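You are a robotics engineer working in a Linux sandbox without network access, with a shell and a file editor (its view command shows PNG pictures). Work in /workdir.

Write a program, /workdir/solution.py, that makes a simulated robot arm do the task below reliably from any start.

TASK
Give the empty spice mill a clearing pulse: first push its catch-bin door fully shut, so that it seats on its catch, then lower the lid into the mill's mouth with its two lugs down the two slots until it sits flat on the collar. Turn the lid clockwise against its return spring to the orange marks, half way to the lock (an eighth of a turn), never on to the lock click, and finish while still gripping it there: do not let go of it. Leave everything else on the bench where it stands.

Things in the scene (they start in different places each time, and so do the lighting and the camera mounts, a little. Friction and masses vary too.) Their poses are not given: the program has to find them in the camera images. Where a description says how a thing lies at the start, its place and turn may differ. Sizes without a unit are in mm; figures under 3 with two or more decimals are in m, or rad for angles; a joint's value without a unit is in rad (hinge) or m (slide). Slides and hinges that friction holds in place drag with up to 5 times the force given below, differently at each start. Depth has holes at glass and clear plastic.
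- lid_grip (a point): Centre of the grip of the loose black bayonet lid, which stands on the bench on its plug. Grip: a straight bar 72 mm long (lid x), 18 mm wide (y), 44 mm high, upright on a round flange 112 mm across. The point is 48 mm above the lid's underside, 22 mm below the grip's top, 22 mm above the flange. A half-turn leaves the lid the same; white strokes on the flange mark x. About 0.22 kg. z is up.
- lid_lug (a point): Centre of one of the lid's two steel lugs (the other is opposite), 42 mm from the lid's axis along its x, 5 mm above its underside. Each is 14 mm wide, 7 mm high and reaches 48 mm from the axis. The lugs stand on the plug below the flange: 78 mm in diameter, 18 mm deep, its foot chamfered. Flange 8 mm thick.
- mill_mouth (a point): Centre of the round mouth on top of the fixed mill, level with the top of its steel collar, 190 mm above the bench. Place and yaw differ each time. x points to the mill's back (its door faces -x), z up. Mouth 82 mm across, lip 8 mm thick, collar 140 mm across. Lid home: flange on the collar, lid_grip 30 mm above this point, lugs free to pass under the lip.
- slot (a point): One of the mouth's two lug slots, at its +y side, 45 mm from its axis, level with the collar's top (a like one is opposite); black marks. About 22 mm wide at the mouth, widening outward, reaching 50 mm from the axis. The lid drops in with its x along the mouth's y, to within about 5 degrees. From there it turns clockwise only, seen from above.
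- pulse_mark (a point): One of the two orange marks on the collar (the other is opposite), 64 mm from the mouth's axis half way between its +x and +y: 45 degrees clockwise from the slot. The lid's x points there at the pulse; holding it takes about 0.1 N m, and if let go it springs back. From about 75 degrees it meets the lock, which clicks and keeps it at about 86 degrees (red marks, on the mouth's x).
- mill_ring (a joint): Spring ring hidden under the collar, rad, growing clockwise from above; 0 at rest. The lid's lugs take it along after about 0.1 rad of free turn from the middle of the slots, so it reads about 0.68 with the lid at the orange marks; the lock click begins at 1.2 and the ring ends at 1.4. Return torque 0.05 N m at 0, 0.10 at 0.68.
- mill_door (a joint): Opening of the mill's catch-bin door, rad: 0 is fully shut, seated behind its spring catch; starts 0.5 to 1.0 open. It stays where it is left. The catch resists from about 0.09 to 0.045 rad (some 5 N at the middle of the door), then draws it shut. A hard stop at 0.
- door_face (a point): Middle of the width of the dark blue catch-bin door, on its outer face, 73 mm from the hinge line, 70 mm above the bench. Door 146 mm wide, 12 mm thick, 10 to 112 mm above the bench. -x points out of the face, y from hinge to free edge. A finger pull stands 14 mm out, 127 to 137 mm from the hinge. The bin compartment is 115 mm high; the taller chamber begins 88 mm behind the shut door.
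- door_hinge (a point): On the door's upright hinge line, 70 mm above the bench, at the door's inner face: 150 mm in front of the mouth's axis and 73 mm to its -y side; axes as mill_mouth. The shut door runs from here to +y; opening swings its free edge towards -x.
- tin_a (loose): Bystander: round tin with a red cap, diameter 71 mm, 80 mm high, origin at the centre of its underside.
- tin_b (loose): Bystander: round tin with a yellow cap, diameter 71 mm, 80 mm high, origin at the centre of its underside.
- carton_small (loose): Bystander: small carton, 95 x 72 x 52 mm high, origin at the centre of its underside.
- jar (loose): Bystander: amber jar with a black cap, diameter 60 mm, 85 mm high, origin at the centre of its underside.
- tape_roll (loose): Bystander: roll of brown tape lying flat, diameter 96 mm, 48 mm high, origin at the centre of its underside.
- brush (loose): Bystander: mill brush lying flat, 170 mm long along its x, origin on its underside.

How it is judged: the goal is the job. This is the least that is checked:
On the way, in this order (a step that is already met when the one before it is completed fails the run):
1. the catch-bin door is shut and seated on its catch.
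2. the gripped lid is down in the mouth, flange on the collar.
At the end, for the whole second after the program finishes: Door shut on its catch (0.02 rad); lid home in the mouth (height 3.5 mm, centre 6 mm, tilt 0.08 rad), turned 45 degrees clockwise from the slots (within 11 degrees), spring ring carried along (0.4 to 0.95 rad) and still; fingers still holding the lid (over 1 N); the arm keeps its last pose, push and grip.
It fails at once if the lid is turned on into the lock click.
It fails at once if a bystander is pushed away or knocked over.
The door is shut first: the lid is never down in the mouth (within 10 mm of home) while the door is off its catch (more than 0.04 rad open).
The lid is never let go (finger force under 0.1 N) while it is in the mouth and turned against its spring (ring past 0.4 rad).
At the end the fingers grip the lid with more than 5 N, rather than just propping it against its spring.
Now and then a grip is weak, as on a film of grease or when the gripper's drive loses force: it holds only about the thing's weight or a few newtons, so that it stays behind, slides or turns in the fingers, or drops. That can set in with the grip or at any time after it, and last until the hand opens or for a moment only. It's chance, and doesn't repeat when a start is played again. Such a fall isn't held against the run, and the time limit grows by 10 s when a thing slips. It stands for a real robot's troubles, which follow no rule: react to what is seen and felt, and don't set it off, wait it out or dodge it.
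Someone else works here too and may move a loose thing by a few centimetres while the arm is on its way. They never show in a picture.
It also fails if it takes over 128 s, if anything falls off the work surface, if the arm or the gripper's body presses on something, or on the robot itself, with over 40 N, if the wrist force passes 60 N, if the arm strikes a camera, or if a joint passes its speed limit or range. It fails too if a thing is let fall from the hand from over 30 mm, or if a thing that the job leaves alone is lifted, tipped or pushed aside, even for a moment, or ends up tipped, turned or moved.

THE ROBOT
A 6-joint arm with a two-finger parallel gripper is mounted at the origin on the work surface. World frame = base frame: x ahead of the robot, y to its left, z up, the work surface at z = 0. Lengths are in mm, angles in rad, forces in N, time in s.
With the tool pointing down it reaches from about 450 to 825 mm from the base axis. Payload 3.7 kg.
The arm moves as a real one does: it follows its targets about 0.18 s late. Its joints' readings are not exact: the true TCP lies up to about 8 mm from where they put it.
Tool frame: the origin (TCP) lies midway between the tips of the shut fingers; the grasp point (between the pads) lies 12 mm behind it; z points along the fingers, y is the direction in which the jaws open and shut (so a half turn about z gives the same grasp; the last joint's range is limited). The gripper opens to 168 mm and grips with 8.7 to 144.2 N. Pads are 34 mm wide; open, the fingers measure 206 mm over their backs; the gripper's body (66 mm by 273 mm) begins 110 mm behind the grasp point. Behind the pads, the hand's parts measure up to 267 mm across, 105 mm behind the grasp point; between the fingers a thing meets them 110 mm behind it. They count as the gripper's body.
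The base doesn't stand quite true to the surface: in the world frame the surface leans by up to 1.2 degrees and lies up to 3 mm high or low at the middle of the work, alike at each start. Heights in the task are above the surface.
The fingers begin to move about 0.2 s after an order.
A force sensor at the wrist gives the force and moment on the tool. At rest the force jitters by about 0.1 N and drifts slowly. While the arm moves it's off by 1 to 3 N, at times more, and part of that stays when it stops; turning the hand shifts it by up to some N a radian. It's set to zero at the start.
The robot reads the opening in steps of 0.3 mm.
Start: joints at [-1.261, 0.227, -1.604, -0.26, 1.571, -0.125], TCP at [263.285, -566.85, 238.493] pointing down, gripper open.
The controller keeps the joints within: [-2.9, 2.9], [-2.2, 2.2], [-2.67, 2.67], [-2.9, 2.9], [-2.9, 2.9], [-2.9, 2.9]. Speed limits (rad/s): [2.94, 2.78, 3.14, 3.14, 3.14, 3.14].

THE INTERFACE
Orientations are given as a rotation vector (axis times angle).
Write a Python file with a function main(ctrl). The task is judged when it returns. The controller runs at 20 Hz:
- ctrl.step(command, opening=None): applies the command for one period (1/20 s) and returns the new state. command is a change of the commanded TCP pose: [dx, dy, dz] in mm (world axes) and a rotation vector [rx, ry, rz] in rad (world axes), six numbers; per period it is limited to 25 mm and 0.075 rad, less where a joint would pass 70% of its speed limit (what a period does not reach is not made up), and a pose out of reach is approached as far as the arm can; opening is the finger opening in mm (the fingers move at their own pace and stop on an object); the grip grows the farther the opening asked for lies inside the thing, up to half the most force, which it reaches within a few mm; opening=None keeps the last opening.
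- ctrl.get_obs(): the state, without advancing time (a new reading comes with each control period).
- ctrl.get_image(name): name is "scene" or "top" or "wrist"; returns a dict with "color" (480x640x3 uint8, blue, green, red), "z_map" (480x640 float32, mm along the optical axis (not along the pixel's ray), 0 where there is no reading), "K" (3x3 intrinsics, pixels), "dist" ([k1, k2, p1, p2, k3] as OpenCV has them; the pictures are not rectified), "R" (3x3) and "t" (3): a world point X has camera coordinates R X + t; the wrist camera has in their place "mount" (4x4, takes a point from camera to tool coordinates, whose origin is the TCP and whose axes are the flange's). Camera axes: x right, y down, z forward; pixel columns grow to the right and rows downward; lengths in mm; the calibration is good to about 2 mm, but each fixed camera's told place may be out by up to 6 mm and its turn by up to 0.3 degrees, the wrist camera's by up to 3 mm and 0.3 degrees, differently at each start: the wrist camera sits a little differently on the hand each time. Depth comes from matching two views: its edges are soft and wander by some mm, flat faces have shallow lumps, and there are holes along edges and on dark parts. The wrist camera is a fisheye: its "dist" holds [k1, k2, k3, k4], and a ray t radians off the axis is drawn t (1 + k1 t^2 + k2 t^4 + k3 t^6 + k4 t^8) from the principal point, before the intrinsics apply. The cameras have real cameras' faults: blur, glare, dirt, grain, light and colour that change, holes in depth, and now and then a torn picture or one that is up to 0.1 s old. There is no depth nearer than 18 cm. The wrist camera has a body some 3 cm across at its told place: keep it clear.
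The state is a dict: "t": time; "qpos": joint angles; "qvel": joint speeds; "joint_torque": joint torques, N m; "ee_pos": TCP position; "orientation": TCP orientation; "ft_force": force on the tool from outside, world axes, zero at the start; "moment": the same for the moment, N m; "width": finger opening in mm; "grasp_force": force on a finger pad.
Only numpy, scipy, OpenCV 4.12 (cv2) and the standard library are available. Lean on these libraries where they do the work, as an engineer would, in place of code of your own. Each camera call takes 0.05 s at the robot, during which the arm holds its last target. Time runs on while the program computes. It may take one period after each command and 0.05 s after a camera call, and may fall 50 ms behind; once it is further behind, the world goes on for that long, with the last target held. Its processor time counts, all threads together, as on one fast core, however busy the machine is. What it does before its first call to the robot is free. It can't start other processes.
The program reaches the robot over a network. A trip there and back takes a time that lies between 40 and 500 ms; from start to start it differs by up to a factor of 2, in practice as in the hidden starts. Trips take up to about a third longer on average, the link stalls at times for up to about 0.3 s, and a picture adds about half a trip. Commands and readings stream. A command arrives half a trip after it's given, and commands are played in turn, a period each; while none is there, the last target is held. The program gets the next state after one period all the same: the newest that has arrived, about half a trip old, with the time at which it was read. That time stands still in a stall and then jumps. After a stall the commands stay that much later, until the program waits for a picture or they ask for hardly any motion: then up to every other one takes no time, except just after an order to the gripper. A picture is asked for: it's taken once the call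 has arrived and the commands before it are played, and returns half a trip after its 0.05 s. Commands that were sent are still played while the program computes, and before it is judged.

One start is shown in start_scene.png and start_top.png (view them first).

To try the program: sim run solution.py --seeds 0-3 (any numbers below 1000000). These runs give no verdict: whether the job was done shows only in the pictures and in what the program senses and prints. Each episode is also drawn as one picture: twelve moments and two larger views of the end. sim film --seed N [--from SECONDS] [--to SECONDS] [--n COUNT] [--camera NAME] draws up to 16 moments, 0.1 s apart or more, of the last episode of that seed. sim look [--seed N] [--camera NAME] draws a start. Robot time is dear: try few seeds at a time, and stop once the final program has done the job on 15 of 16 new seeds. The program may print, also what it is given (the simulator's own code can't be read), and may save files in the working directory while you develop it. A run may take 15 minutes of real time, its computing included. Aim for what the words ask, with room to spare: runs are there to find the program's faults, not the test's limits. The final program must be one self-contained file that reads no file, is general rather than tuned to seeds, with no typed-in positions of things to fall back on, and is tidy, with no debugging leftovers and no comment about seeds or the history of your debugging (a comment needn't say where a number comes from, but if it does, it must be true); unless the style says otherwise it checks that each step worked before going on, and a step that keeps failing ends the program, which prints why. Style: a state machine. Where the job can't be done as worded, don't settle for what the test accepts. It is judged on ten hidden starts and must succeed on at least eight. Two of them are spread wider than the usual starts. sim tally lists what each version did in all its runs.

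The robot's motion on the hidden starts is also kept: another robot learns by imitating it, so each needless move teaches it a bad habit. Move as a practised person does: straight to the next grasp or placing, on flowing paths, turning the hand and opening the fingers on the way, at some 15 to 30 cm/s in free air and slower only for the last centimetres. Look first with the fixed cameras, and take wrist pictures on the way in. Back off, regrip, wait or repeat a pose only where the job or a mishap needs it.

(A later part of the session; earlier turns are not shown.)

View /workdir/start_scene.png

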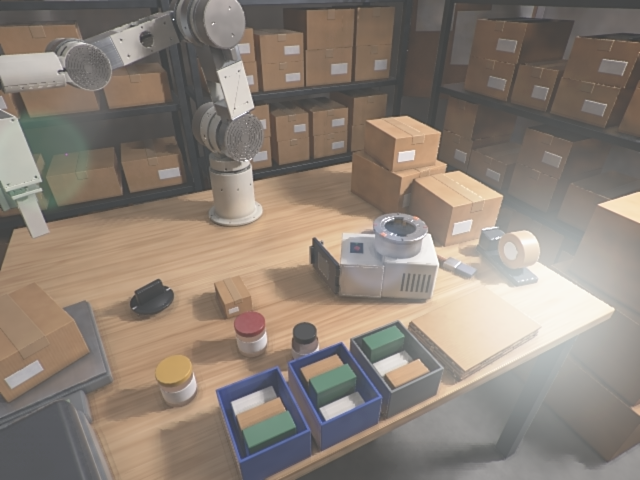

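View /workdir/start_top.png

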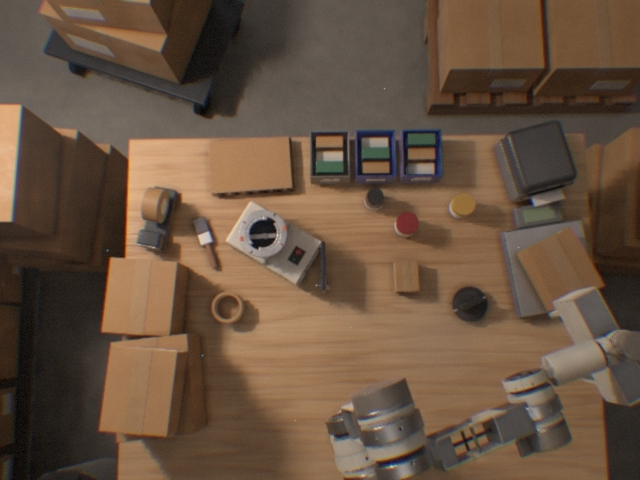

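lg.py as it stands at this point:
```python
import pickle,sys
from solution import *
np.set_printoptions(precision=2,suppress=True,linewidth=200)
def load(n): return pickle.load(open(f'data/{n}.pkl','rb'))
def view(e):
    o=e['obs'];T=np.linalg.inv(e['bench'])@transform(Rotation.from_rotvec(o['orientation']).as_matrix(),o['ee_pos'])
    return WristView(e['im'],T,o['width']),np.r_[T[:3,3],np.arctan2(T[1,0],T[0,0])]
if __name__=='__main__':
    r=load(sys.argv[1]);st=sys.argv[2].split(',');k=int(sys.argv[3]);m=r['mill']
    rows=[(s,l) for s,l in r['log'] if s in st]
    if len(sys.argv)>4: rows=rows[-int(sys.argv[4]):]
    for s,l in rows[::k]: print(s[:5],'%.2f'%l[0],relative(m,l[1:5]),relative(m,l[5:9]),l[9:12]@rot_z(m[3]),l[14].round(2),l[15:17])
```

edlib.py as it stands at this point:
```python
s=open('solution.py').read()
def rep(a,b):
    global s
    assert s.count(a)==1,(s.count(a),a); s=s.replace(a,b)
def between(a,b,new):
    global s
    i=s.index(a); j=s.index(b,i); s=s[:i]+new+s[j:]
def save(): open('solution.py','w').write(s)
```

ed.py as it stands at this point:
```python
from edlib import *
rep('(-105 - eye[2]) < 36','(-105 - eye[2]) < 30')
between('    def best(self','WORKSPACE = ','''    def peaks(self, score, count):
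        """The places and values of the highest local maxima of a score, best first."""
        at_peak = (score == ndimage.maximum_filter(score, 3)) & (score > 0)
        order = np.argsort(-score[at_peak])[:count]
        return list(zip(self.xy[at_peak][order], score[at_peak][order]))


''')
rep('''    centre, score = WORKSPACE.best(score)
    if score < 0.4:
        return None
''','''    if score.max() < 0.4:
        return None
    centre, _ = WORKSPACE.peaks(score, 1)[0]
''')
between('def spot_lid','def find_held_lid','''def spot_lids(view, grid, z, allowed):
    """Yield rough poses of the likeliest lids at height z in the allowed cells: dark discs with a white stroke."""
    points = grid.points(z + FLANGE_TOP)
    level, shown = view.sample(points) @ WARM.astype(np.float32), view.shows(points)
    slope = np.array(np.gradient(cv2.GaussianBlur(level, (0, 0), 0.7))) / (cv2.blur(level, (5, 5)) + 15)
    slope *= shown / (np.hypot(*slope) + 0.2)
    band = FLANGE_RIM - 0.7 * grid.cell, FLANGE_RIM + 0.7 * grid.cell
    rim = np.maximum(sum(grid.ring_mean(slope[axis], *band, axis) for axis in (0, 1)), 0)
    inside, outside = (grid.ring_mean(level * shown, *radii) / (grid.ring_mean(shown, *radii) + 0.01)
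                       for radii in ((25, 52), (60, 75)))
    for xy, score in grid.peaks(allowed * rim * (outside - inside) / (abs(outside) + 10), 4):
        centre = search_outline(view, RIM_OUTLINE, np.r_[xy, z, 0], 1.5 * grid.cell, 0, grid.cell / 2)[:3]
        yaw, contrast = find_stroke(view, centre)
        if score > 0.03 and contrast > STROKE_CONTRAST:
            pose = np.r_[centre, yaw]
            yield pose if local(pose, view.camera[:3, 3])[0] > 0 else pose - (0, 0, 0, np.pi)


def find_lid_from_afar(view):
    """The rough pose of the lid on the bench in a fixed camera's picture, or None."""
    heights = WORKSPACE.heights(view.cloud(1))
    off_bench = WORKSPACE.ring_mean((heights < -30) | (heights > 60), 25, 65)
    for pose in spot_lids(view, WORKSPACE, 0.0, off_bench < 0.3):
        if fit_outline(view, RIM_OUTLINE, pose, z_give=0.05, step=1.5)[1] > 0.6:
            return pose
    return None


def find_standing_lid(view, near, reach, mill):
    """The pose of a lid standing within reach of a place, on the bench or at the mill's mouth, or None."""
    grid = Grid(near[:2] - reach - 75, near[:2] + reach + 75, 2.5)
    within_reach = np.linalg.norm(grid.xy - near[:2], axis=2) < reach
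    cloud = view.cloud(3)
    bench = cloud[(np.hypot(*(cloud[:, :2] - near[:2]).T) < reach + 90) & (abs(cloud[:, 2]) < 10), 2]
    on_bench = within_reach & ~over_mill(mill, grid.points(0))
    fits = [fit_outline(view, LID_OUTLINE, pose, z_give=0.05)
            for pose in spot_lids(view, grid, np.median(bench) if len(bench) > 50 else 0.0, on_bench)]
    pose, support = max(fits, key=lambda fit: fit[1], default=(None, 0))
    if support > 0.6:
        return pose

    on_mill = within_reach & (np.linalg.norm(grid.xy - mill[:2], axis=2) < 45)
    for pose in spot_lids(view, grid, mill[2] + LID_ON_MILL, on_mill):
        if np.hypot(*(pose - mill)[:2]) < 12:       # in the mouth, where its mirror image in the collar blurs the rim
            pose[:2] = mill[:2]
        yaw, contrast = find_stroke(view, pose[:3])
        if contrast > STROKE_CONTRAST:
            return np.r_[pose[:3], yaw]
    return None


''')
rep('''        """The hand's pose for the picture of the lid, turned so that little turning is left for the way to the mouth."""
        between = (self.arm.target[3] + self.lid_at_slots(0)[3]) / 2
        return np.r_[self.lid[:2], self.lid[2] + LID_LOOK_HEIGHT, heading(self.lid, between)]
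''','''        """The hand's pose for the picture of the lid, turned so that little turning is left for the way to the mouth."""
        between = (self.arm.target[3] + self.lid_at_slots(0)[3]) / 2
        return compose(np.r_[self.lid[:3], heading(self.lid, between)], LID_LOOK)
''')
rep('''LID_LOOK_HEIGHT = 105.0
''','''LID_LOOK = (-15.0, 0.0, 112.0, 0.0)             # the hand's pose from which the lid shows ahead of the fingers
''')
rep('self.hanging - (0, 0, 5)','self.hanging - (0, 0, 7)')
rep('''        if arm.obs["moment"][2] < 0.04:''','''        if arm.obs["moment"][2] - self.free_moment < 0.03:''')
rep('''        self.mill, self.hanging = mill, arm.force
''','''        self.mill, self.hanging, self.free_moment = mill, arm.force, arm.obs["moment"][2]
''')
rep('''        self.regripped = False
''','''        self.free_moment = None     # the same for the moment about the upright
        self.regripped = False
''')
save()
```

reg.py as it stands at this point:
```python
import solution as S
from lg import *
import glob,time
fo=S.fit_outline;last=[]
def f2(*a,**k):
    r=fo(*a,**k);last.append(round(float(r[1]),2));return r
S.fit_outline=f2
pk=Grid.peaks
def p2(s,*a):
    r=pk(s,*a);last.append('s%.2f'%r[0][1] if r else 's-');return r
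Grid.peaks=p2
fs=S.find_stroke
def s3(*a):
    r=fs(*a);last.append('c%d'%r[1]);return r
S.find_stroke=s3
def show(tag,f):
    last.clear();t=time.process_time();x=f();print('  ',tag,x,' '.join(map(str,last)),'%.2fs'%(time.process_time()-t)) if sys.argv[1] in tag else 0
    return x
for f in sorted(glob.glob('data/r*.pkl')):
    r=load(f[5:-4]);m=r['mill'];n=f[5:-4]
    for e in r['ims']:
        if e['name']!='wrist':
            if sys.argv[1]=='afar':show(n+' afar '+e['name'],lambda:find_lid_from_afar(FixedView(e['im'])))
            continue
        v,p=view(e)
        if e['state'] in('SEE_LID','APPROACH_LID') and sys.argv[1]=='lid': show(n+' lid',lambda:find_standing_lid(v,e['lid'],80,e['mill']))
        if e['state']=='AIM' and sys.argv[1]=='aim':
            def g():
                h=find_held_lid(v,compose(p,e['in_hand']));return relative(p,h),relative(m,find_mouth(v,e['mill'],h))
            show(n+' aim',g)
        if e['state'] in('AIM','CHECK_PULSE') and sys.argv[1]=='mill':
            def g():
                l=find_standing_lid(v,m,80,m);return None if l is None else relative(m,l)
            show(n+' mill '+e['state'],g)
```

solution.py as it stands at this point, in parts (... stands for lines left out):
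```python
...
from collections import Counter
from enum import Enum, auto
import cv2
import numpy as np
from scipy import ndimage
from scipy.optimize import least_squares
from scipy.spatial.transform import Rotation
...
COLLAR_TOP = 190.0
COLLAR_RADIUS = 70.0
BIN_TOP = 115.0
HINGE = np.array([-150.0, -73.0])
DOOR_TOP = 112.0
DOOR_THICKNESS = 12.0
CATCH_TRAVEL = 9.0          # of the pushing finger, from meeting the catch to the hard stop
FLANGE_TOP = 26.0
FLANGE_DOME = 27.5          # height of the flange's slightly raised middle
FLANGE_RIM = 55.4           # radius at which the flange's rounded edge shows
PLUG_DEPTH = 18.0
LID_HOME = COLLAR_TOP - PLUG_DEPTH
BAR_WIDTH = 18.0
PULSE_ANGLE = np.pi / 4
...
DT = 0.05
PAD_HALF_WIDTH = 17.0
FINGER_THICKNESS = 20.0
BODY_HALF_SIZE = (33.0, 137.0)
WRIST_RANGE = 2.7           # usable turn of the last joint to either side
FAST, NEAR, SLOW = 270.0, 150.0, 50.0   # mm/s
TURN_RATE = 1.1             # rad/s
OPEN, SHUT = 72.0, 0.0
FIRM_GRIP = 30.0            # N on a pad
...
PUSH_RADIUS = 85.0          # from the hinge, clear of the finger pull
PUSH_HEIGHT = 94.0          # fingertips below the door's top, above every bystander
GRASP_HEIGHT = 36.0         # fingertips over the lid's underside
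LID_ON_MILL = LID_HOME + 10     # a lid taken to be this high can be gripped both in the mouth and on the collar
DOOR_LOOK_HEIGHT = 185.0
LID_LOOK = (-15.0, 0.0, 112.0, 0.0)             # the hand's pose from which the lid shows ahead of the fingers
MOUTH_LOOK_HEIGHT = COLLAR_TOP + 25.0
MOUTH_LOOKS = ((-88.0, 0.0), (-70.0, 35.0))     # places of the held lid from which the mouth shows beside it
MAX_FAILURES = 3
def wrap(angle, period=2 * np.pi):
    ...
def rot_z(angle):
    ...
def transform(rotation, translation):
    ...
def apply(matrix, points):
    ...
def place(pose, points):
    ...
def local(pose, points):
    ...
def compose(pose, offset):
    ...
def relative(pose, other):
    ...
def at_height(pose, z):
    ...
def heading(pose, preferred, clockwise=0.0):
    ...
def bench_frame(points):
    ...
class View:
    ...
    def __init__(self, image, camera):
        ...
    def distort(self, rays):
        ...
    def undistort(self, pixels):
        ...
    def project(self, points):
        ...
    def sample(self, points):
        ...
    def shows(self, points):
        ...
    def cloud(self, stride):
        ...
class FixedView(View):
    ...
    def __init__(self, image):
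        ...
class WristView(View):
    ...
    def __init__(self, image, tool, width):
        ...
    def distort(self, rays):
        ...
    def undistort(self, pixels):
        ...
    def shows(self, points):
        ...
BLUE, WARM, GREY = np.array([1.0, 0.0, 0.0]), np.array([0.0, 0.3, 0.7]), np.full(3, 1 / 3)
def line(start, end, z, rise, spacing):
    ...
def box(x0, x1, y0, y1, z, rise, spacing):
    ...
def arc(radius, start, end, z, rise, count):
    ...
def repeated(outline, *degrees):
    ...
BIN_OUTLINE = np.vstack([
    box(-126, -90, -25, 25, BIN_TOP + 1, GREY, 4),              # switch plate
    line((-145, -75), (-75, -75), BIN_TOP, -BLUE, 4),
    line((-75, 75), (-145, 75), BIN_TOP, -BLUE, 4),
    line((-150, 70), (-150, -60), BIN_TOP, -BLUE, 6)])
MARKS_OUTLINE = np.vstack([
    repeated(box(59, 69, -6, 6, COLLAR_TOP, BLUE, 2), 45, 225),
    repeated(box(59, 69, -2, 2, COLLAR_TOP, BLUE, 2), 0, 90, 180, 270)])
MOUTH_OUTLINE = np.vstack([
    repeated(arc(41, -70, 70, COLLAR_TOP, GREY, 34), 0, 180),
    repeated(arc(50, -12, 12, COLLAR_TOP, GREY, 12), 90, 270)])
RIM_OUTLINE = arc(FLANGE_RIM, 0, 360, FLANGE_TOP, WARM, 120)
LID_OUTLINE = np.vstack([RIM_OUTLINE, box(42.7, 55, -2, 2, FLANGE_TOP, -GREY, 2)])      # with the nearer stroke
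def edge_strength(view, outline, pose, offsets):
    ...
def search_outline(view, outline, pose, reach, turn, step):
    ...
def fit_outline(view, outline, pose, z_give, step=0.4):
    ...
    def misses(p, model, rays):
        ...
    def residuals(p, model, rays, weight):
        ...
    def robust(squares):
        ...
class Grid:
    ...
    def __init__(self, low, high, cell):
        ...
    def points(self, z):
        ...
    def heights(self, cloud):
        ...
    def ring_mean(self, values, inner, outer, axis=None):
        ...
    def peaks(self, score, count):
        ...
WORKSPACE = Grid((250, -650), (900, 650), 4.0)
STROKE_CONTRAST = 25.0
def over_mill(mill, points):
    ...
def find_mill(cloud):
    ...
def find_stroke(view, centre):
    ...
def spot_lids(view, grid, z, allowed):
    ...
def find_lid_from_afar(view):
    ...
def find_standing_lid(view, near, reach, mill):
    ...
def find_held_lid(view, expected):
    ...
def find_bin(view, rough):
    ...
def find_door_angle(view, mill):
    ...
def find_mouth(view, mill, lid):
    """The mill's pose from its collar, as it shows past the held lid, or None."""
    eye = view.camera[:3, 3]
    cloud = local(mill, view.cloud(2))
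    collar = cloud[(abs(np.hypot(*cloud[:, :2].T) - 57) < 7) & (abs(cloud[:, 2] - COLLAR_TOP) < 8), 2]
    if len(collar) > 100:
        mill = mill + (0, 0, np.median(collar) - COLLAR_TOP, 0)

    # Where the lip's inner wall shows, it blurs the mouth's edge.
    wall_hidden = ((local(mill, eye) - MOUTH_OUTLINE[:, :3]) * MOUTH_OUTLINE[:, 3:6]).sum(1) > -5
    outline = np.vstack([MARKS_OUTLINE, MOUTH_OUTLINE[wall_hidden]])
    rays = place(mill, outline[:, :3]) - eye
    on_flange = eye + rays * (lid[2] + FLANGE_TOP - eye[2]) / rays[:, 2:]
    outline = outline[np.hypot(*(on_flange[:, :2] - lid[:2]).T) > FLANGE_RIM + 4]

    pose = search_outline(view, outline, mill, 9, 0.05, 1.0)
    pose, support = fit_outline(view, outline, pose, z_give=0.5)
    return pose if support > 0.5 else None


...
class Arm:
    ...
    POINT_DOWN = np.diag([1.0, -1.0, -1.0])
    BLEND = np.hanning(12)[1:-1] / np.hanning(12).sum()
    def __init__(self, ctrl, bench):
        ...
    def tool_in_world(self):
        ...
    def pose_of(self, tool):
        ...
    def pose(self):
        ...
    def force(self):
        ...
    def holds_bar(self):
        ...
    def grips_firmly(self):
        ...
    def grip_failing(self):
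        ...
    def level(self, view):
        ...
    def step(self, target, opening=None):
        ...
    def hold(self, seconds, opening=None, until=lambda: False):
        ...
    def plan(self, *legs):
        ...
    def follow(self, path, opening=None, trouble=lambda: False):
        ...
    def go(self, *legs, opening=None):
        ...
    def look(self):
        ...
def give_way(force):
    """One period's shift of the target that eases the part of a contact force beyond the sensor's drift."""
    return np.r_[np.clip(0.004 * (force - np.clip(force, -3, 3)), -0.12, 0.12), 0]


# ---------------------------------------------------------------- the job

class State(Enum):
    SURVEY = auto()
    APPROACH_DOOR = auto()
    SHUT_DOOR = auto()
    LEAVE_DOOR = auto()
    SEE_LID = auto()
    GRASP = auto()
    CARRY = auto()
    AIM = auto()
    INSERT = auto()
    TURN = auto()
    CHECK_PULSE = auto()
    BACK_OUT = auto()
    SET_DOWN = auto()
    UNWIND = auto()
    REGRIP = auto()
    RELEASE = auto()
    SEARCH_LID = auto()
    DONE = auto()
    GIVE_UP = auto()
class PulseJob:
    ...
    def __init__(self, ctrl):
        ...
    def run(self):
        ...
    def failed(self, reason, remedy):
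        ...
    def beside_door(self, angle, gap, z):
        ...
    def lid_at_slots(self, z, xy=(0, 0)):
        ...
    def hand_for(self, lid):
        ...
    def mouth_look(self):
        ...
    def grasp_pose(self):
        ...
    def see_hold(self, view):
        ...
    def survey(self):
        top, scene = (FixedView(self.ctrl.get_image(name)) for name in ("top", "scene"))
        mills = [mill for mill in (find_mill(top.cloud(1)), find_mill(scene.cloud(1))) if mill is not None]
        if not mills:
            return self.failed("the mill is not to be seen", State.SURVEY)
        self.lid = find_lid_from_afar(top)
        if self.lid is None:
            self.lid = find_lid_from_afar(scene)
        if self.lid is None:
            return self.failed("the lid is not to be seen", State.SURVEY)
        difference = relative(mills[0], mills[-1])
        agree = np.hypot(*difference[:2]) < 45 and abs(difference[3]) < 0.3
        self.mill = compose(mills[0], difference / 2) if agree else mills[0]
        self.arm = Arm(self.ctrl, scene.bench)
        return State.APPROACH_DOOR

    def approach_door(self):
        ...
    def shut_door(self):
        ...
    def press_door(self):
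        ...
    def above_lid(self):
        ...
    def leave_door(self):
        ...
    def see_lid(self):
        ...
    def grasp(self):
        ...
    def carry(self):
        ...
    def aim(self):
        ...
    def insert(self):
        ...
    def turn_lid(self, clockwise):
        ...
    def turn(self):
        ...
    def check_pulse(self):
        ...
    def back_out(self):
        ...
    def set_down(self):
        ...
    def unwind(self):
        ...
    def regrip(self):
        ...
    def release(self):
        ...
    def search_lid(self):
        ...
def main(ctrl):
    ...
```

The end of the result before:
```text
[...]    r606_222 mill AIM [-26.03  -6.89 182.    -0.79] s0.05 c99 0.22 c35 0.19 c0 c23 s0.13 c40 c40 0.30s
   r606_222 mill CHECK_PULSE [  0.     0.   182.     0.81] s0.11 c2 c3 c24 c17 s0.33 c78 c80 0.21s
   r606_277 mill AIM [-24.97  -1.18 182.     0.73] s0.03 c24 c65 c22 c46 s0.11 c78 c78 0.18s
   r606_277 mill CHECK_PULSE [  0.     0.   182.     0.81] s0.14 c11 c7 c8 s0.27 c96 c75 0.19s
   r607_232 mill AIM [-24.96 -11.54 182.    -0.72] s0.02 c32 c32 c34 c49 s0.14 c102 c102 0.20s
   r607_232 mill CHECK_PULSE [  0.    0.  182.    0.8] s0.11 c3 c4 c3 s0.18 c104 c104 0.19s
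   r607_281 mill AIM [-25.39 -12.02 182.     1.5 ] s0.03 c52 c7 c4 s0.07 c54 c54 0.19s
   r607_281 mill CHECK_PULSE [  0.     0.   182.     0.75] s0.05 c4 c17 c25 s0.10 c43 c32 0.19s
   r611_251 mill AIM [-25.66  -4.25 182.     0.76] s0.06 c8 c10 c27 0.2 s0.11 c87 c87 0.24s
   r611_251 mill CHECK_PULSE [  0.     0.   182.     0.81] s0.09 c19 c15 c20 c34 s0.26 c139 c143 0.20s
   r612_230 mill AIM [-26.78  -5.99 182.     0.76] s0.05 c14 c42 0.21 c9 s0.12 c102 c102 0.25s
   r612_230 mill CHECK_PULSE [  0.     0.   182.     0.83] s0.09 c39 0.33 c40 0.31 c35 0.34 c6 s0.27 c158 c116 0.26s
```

```bash
cd /workdir; cat > t14.py <<'E'
import solution as S
from lg import *
ls=S.least_squares
def l2(f,x0,**k):
    r=ls(f,x0,**k);print('  ',x0,r.x-x0,r.nfev,r.status,round(r.cost,2),round(r.optimality,2));return r
S.least_squares=l2
for n in('r571_244','r592_261','r606_277'):
    r=load(n);e=[e for e in r['ims'] if e['state']=='AIM'][0];v,p=view(e);print(n)
    h=find_held_lid(v,compose(p,e['in_hand']));find_mouth(v,e['mill'],h)
E
python3 t14.py
```

```text
r571_244
   [521.62 174.12 214.51  -0.54] [ 0.21  0.91 -3.46 -0.03] 9 4 7.43 0.0
   [521.83 175.02 211.05  -0.56] [ 0.01  0.05  0.11 -0.  ] 4 2 3.6 0.0
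   [521.84 175.08 211.15  -0.56] [0.02 0.01 0.08 0.  ] 6 4 3.03 0.0
   [572.   244.79  -2.13   1.  ] [-0.16 -0.59 -0.03  0.01] 5 2 2.46 0.0
   [571.84 244.2   -2.16   1.01] [ 0.08  0.07  0.   -0.  ] 5 4 2.13 0.0
   [571.92 244.26  -2.16   1.01] [-0.06 -0.03  0.01  0.  ] 8 4 1.66 0.0
r592_261
   [530.7  200.8  214.58  -0.8 ] [-0.82 -0.62 -1.37  0.02] 6 2 5.25 0.0
   [529.89 200.18 213.2   -0.78] [ 0.08 -0.    0.21 -0.  ] 5 2 2.94 0.0
   [529.96 200.18 213.41  -0.78] [ 0.11  0.05  0.54 -0.  ] 7 2 1.93 0.0
   [592.81 261.53  -1.04   0.8 ] [-0.2   0.2   0.13  0.  ] 5 3 5.96 0.0
   [592.6  261.72  -0.91   0.81] [-0.    0.01 -0.05  0.  ] 7 2 4.41 0.01
   [592.6  261.73  -0.96   0.81] [-0.07 -0.02 -0.02  0.  ] 10 2 3.49 0.01
r606_277
   [550.14 209.85 213.96  -0.68] [ 0.19  0.15 -2.12 -0.01] 7 4 9.76 0.0
   [550.32 210.   211.84  -0.69] [-0.17 -0.04 -0.55  0.  ] 7 2 4.64 0.0
   [550.15 209.95 211.29  -0.69] [-0.05 -0.01 -0.15  0.  ] 7 2 3.69 0.0
   [606.04 276.68  -1.76   0.88] [0.01 0.51 0.14 0.  ] 5 2 6.29 0.0
   [606.06 277.19  -1.62   0.88] [ 0.08  0.04 -0.11  0.  ] 5 2 4.27 0.0
   [606.13 277.23  -1.73   0.88] [ 0.04  0.   -0.02  0.  ] 5 4 2.39 0.0
```

```bash
cd /workdir; cat > ed.py <<'E'
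from edlib import *
rep('(-105 - eye[2]) < 30','(-105 - eye[2]) < 33')
between('''    on_mill = within_reach''','def find_held_lid','''    # An empty mouth is a dark disc too, so something must also be seen to stand above the collar.
    x, y, z = local(mill, cloud).T
    if ((np.hypot(x, y) < 60) & (z > COLLAR_TOP + 6) & (z < COLLAR_TOP + 75)).sum() < 30:
        return None
    on_mill = within_reach & (np.linalg.norm(grid.xy - mill[:2], axis=2) < 45)
    pose = next(spot_lids(view, grid, mill[2] + LID_ON_MILL, on_mill), None)
    if pose is not None and np.hypot(*(pose - mill)[:2]) < 12:
        pose[:2] = mill[:2]     # it is in the mouth, where its mirror image in the collar blurs the rim
        pose[3] = find_stroke(view, pose[:3])[0]
    return pose


''')
rep('''    pose, support = fit_outline(view, outline, pose, z_give=0.5)
    return pose if support > 0.5''','''    pose, support = fit_outline(view, outline, pose, z_give=0.5)
    return pose if support > 0.45''')
rep('step=1.5)[1] > 0.6','step=1.5)[1] > 0.55')
save()
E
python3 ed.py; python3 reg.py aim | awk '{print $(NF-2),$(NF-1)}' | tr '\n' ';'; echo; python3 reg.py lid | grep -c None
cat > t15.py <<'E'
import solution as S
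from lg import *
import glob
fo=S.fit_outline;last=[]
def f2(*a,**k):
    r=fo(*a,**k);last.append(round(float(r[1]),2));return r
S.fit_outline=f2
F=[];B=[];rng=np.random.default_rng(0);bad=0;N=0
for f in sorted(glob.glob('data/r*.pkl')):
    r=load(f[5:-4])
    for e in r['ims']:
        if e['state']=='AIM':
            v,p=view(e);find_mouth(v,e['mill']+(18,-14,0,0),compose(p,e['in_hand']));F.append(last[-1])
        if e['state']=='APPROACH_DOOR':
            v,p=view(e);v.camera=np.linalg.inv(bench_frame(v.cloud(4)))@v.camera;m=find_bin(v,e['mill']);B.append((np.hypot(*(m-e['mill'])[:2]).round(),(m-e['mill'])[3].round(2),last[-1]))
            for k in range(4):
                a=rng.uniform(0,7);q=find_bin(v,m+(28*np.cos(a),28*np.sin(a),0,rng.uniform(-.1,.1)));N+=1
                if q is None or np.hypot(*(q-m)[:2])>2: bad+=1;print('miss',f,last[-1],None if q is None else q-m)
print(F);print(np.array(B).T);print(bad,N)
E
python3 t15.py
```

```text
0.92 0.83;0.88 0.95;0.94 0.99;0.93 0.99;0.95 0.94;0.9 0.94;0.95 0.84;0.93 0.9;0.89 0.88;0.78 0.81;0.89 0.66;0.93 0.88;0.84 0.92;0.79 0.86;0.78 0.9;0.92 0.91;0.81 0.95;0.89 0.95;0.85 0.78;0.91 0.91;0.92 0.93;0.85 0.82;0.94 0.86;0.92 0.84;0.81 0.91;0.9 0.88;0.94 0.85;0.84 0.9;0.87 0.91;0.88 0.96;
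0
[0.3, 0.32, 0.34, 0.29, 0.28, 0.22, 0.31, 0.26, 0.26, 0.27, 0.11, 0.33, 0.31, 0.21, 0.2, 0.4, 0.0, 0.24, 0.13, 0.15, 0.21, 0.21, 0.3, 0.35, 0.4, 0.17, 0.26, 0.17, 0.26, 0.25]
[[ 7.    4.    3.    4.    3.    8.    4.    7.    7.    3.    3.    6.    9.    8.    9.    5.    4.    6.    8.    8.    6.    6.    8.    3.    1.    1.    5.    7.    6.    5.    6.    1.
   6.  ]
 [-0.02 -0.02 -0.06 -0.06 -0.03  0.01 -0.04 -0.07  0.01  0.    0.03 -0.09 -0.08 -0.06 -0.02 -0.02 -0.02 -0.03 -0.01 -0.05 -0.05 -0.04 -0.05 -0.   -0.08 -0.08  0.    0.02 -0.05 -0.02 -0.04 -0.03
   0.01]
 [ 0.97  1.    1.    0.86  0.88  1.    0.95  0.8   0.97  0.83  0.9   0.99  1.    0.94  1.    1.    0.92  0.87  1.    1.    0.87  0.98  1.    0.95  0.93  0.93  1.    1.    0.82  0.98  0.79  1.
   0.99]]
0 132
```

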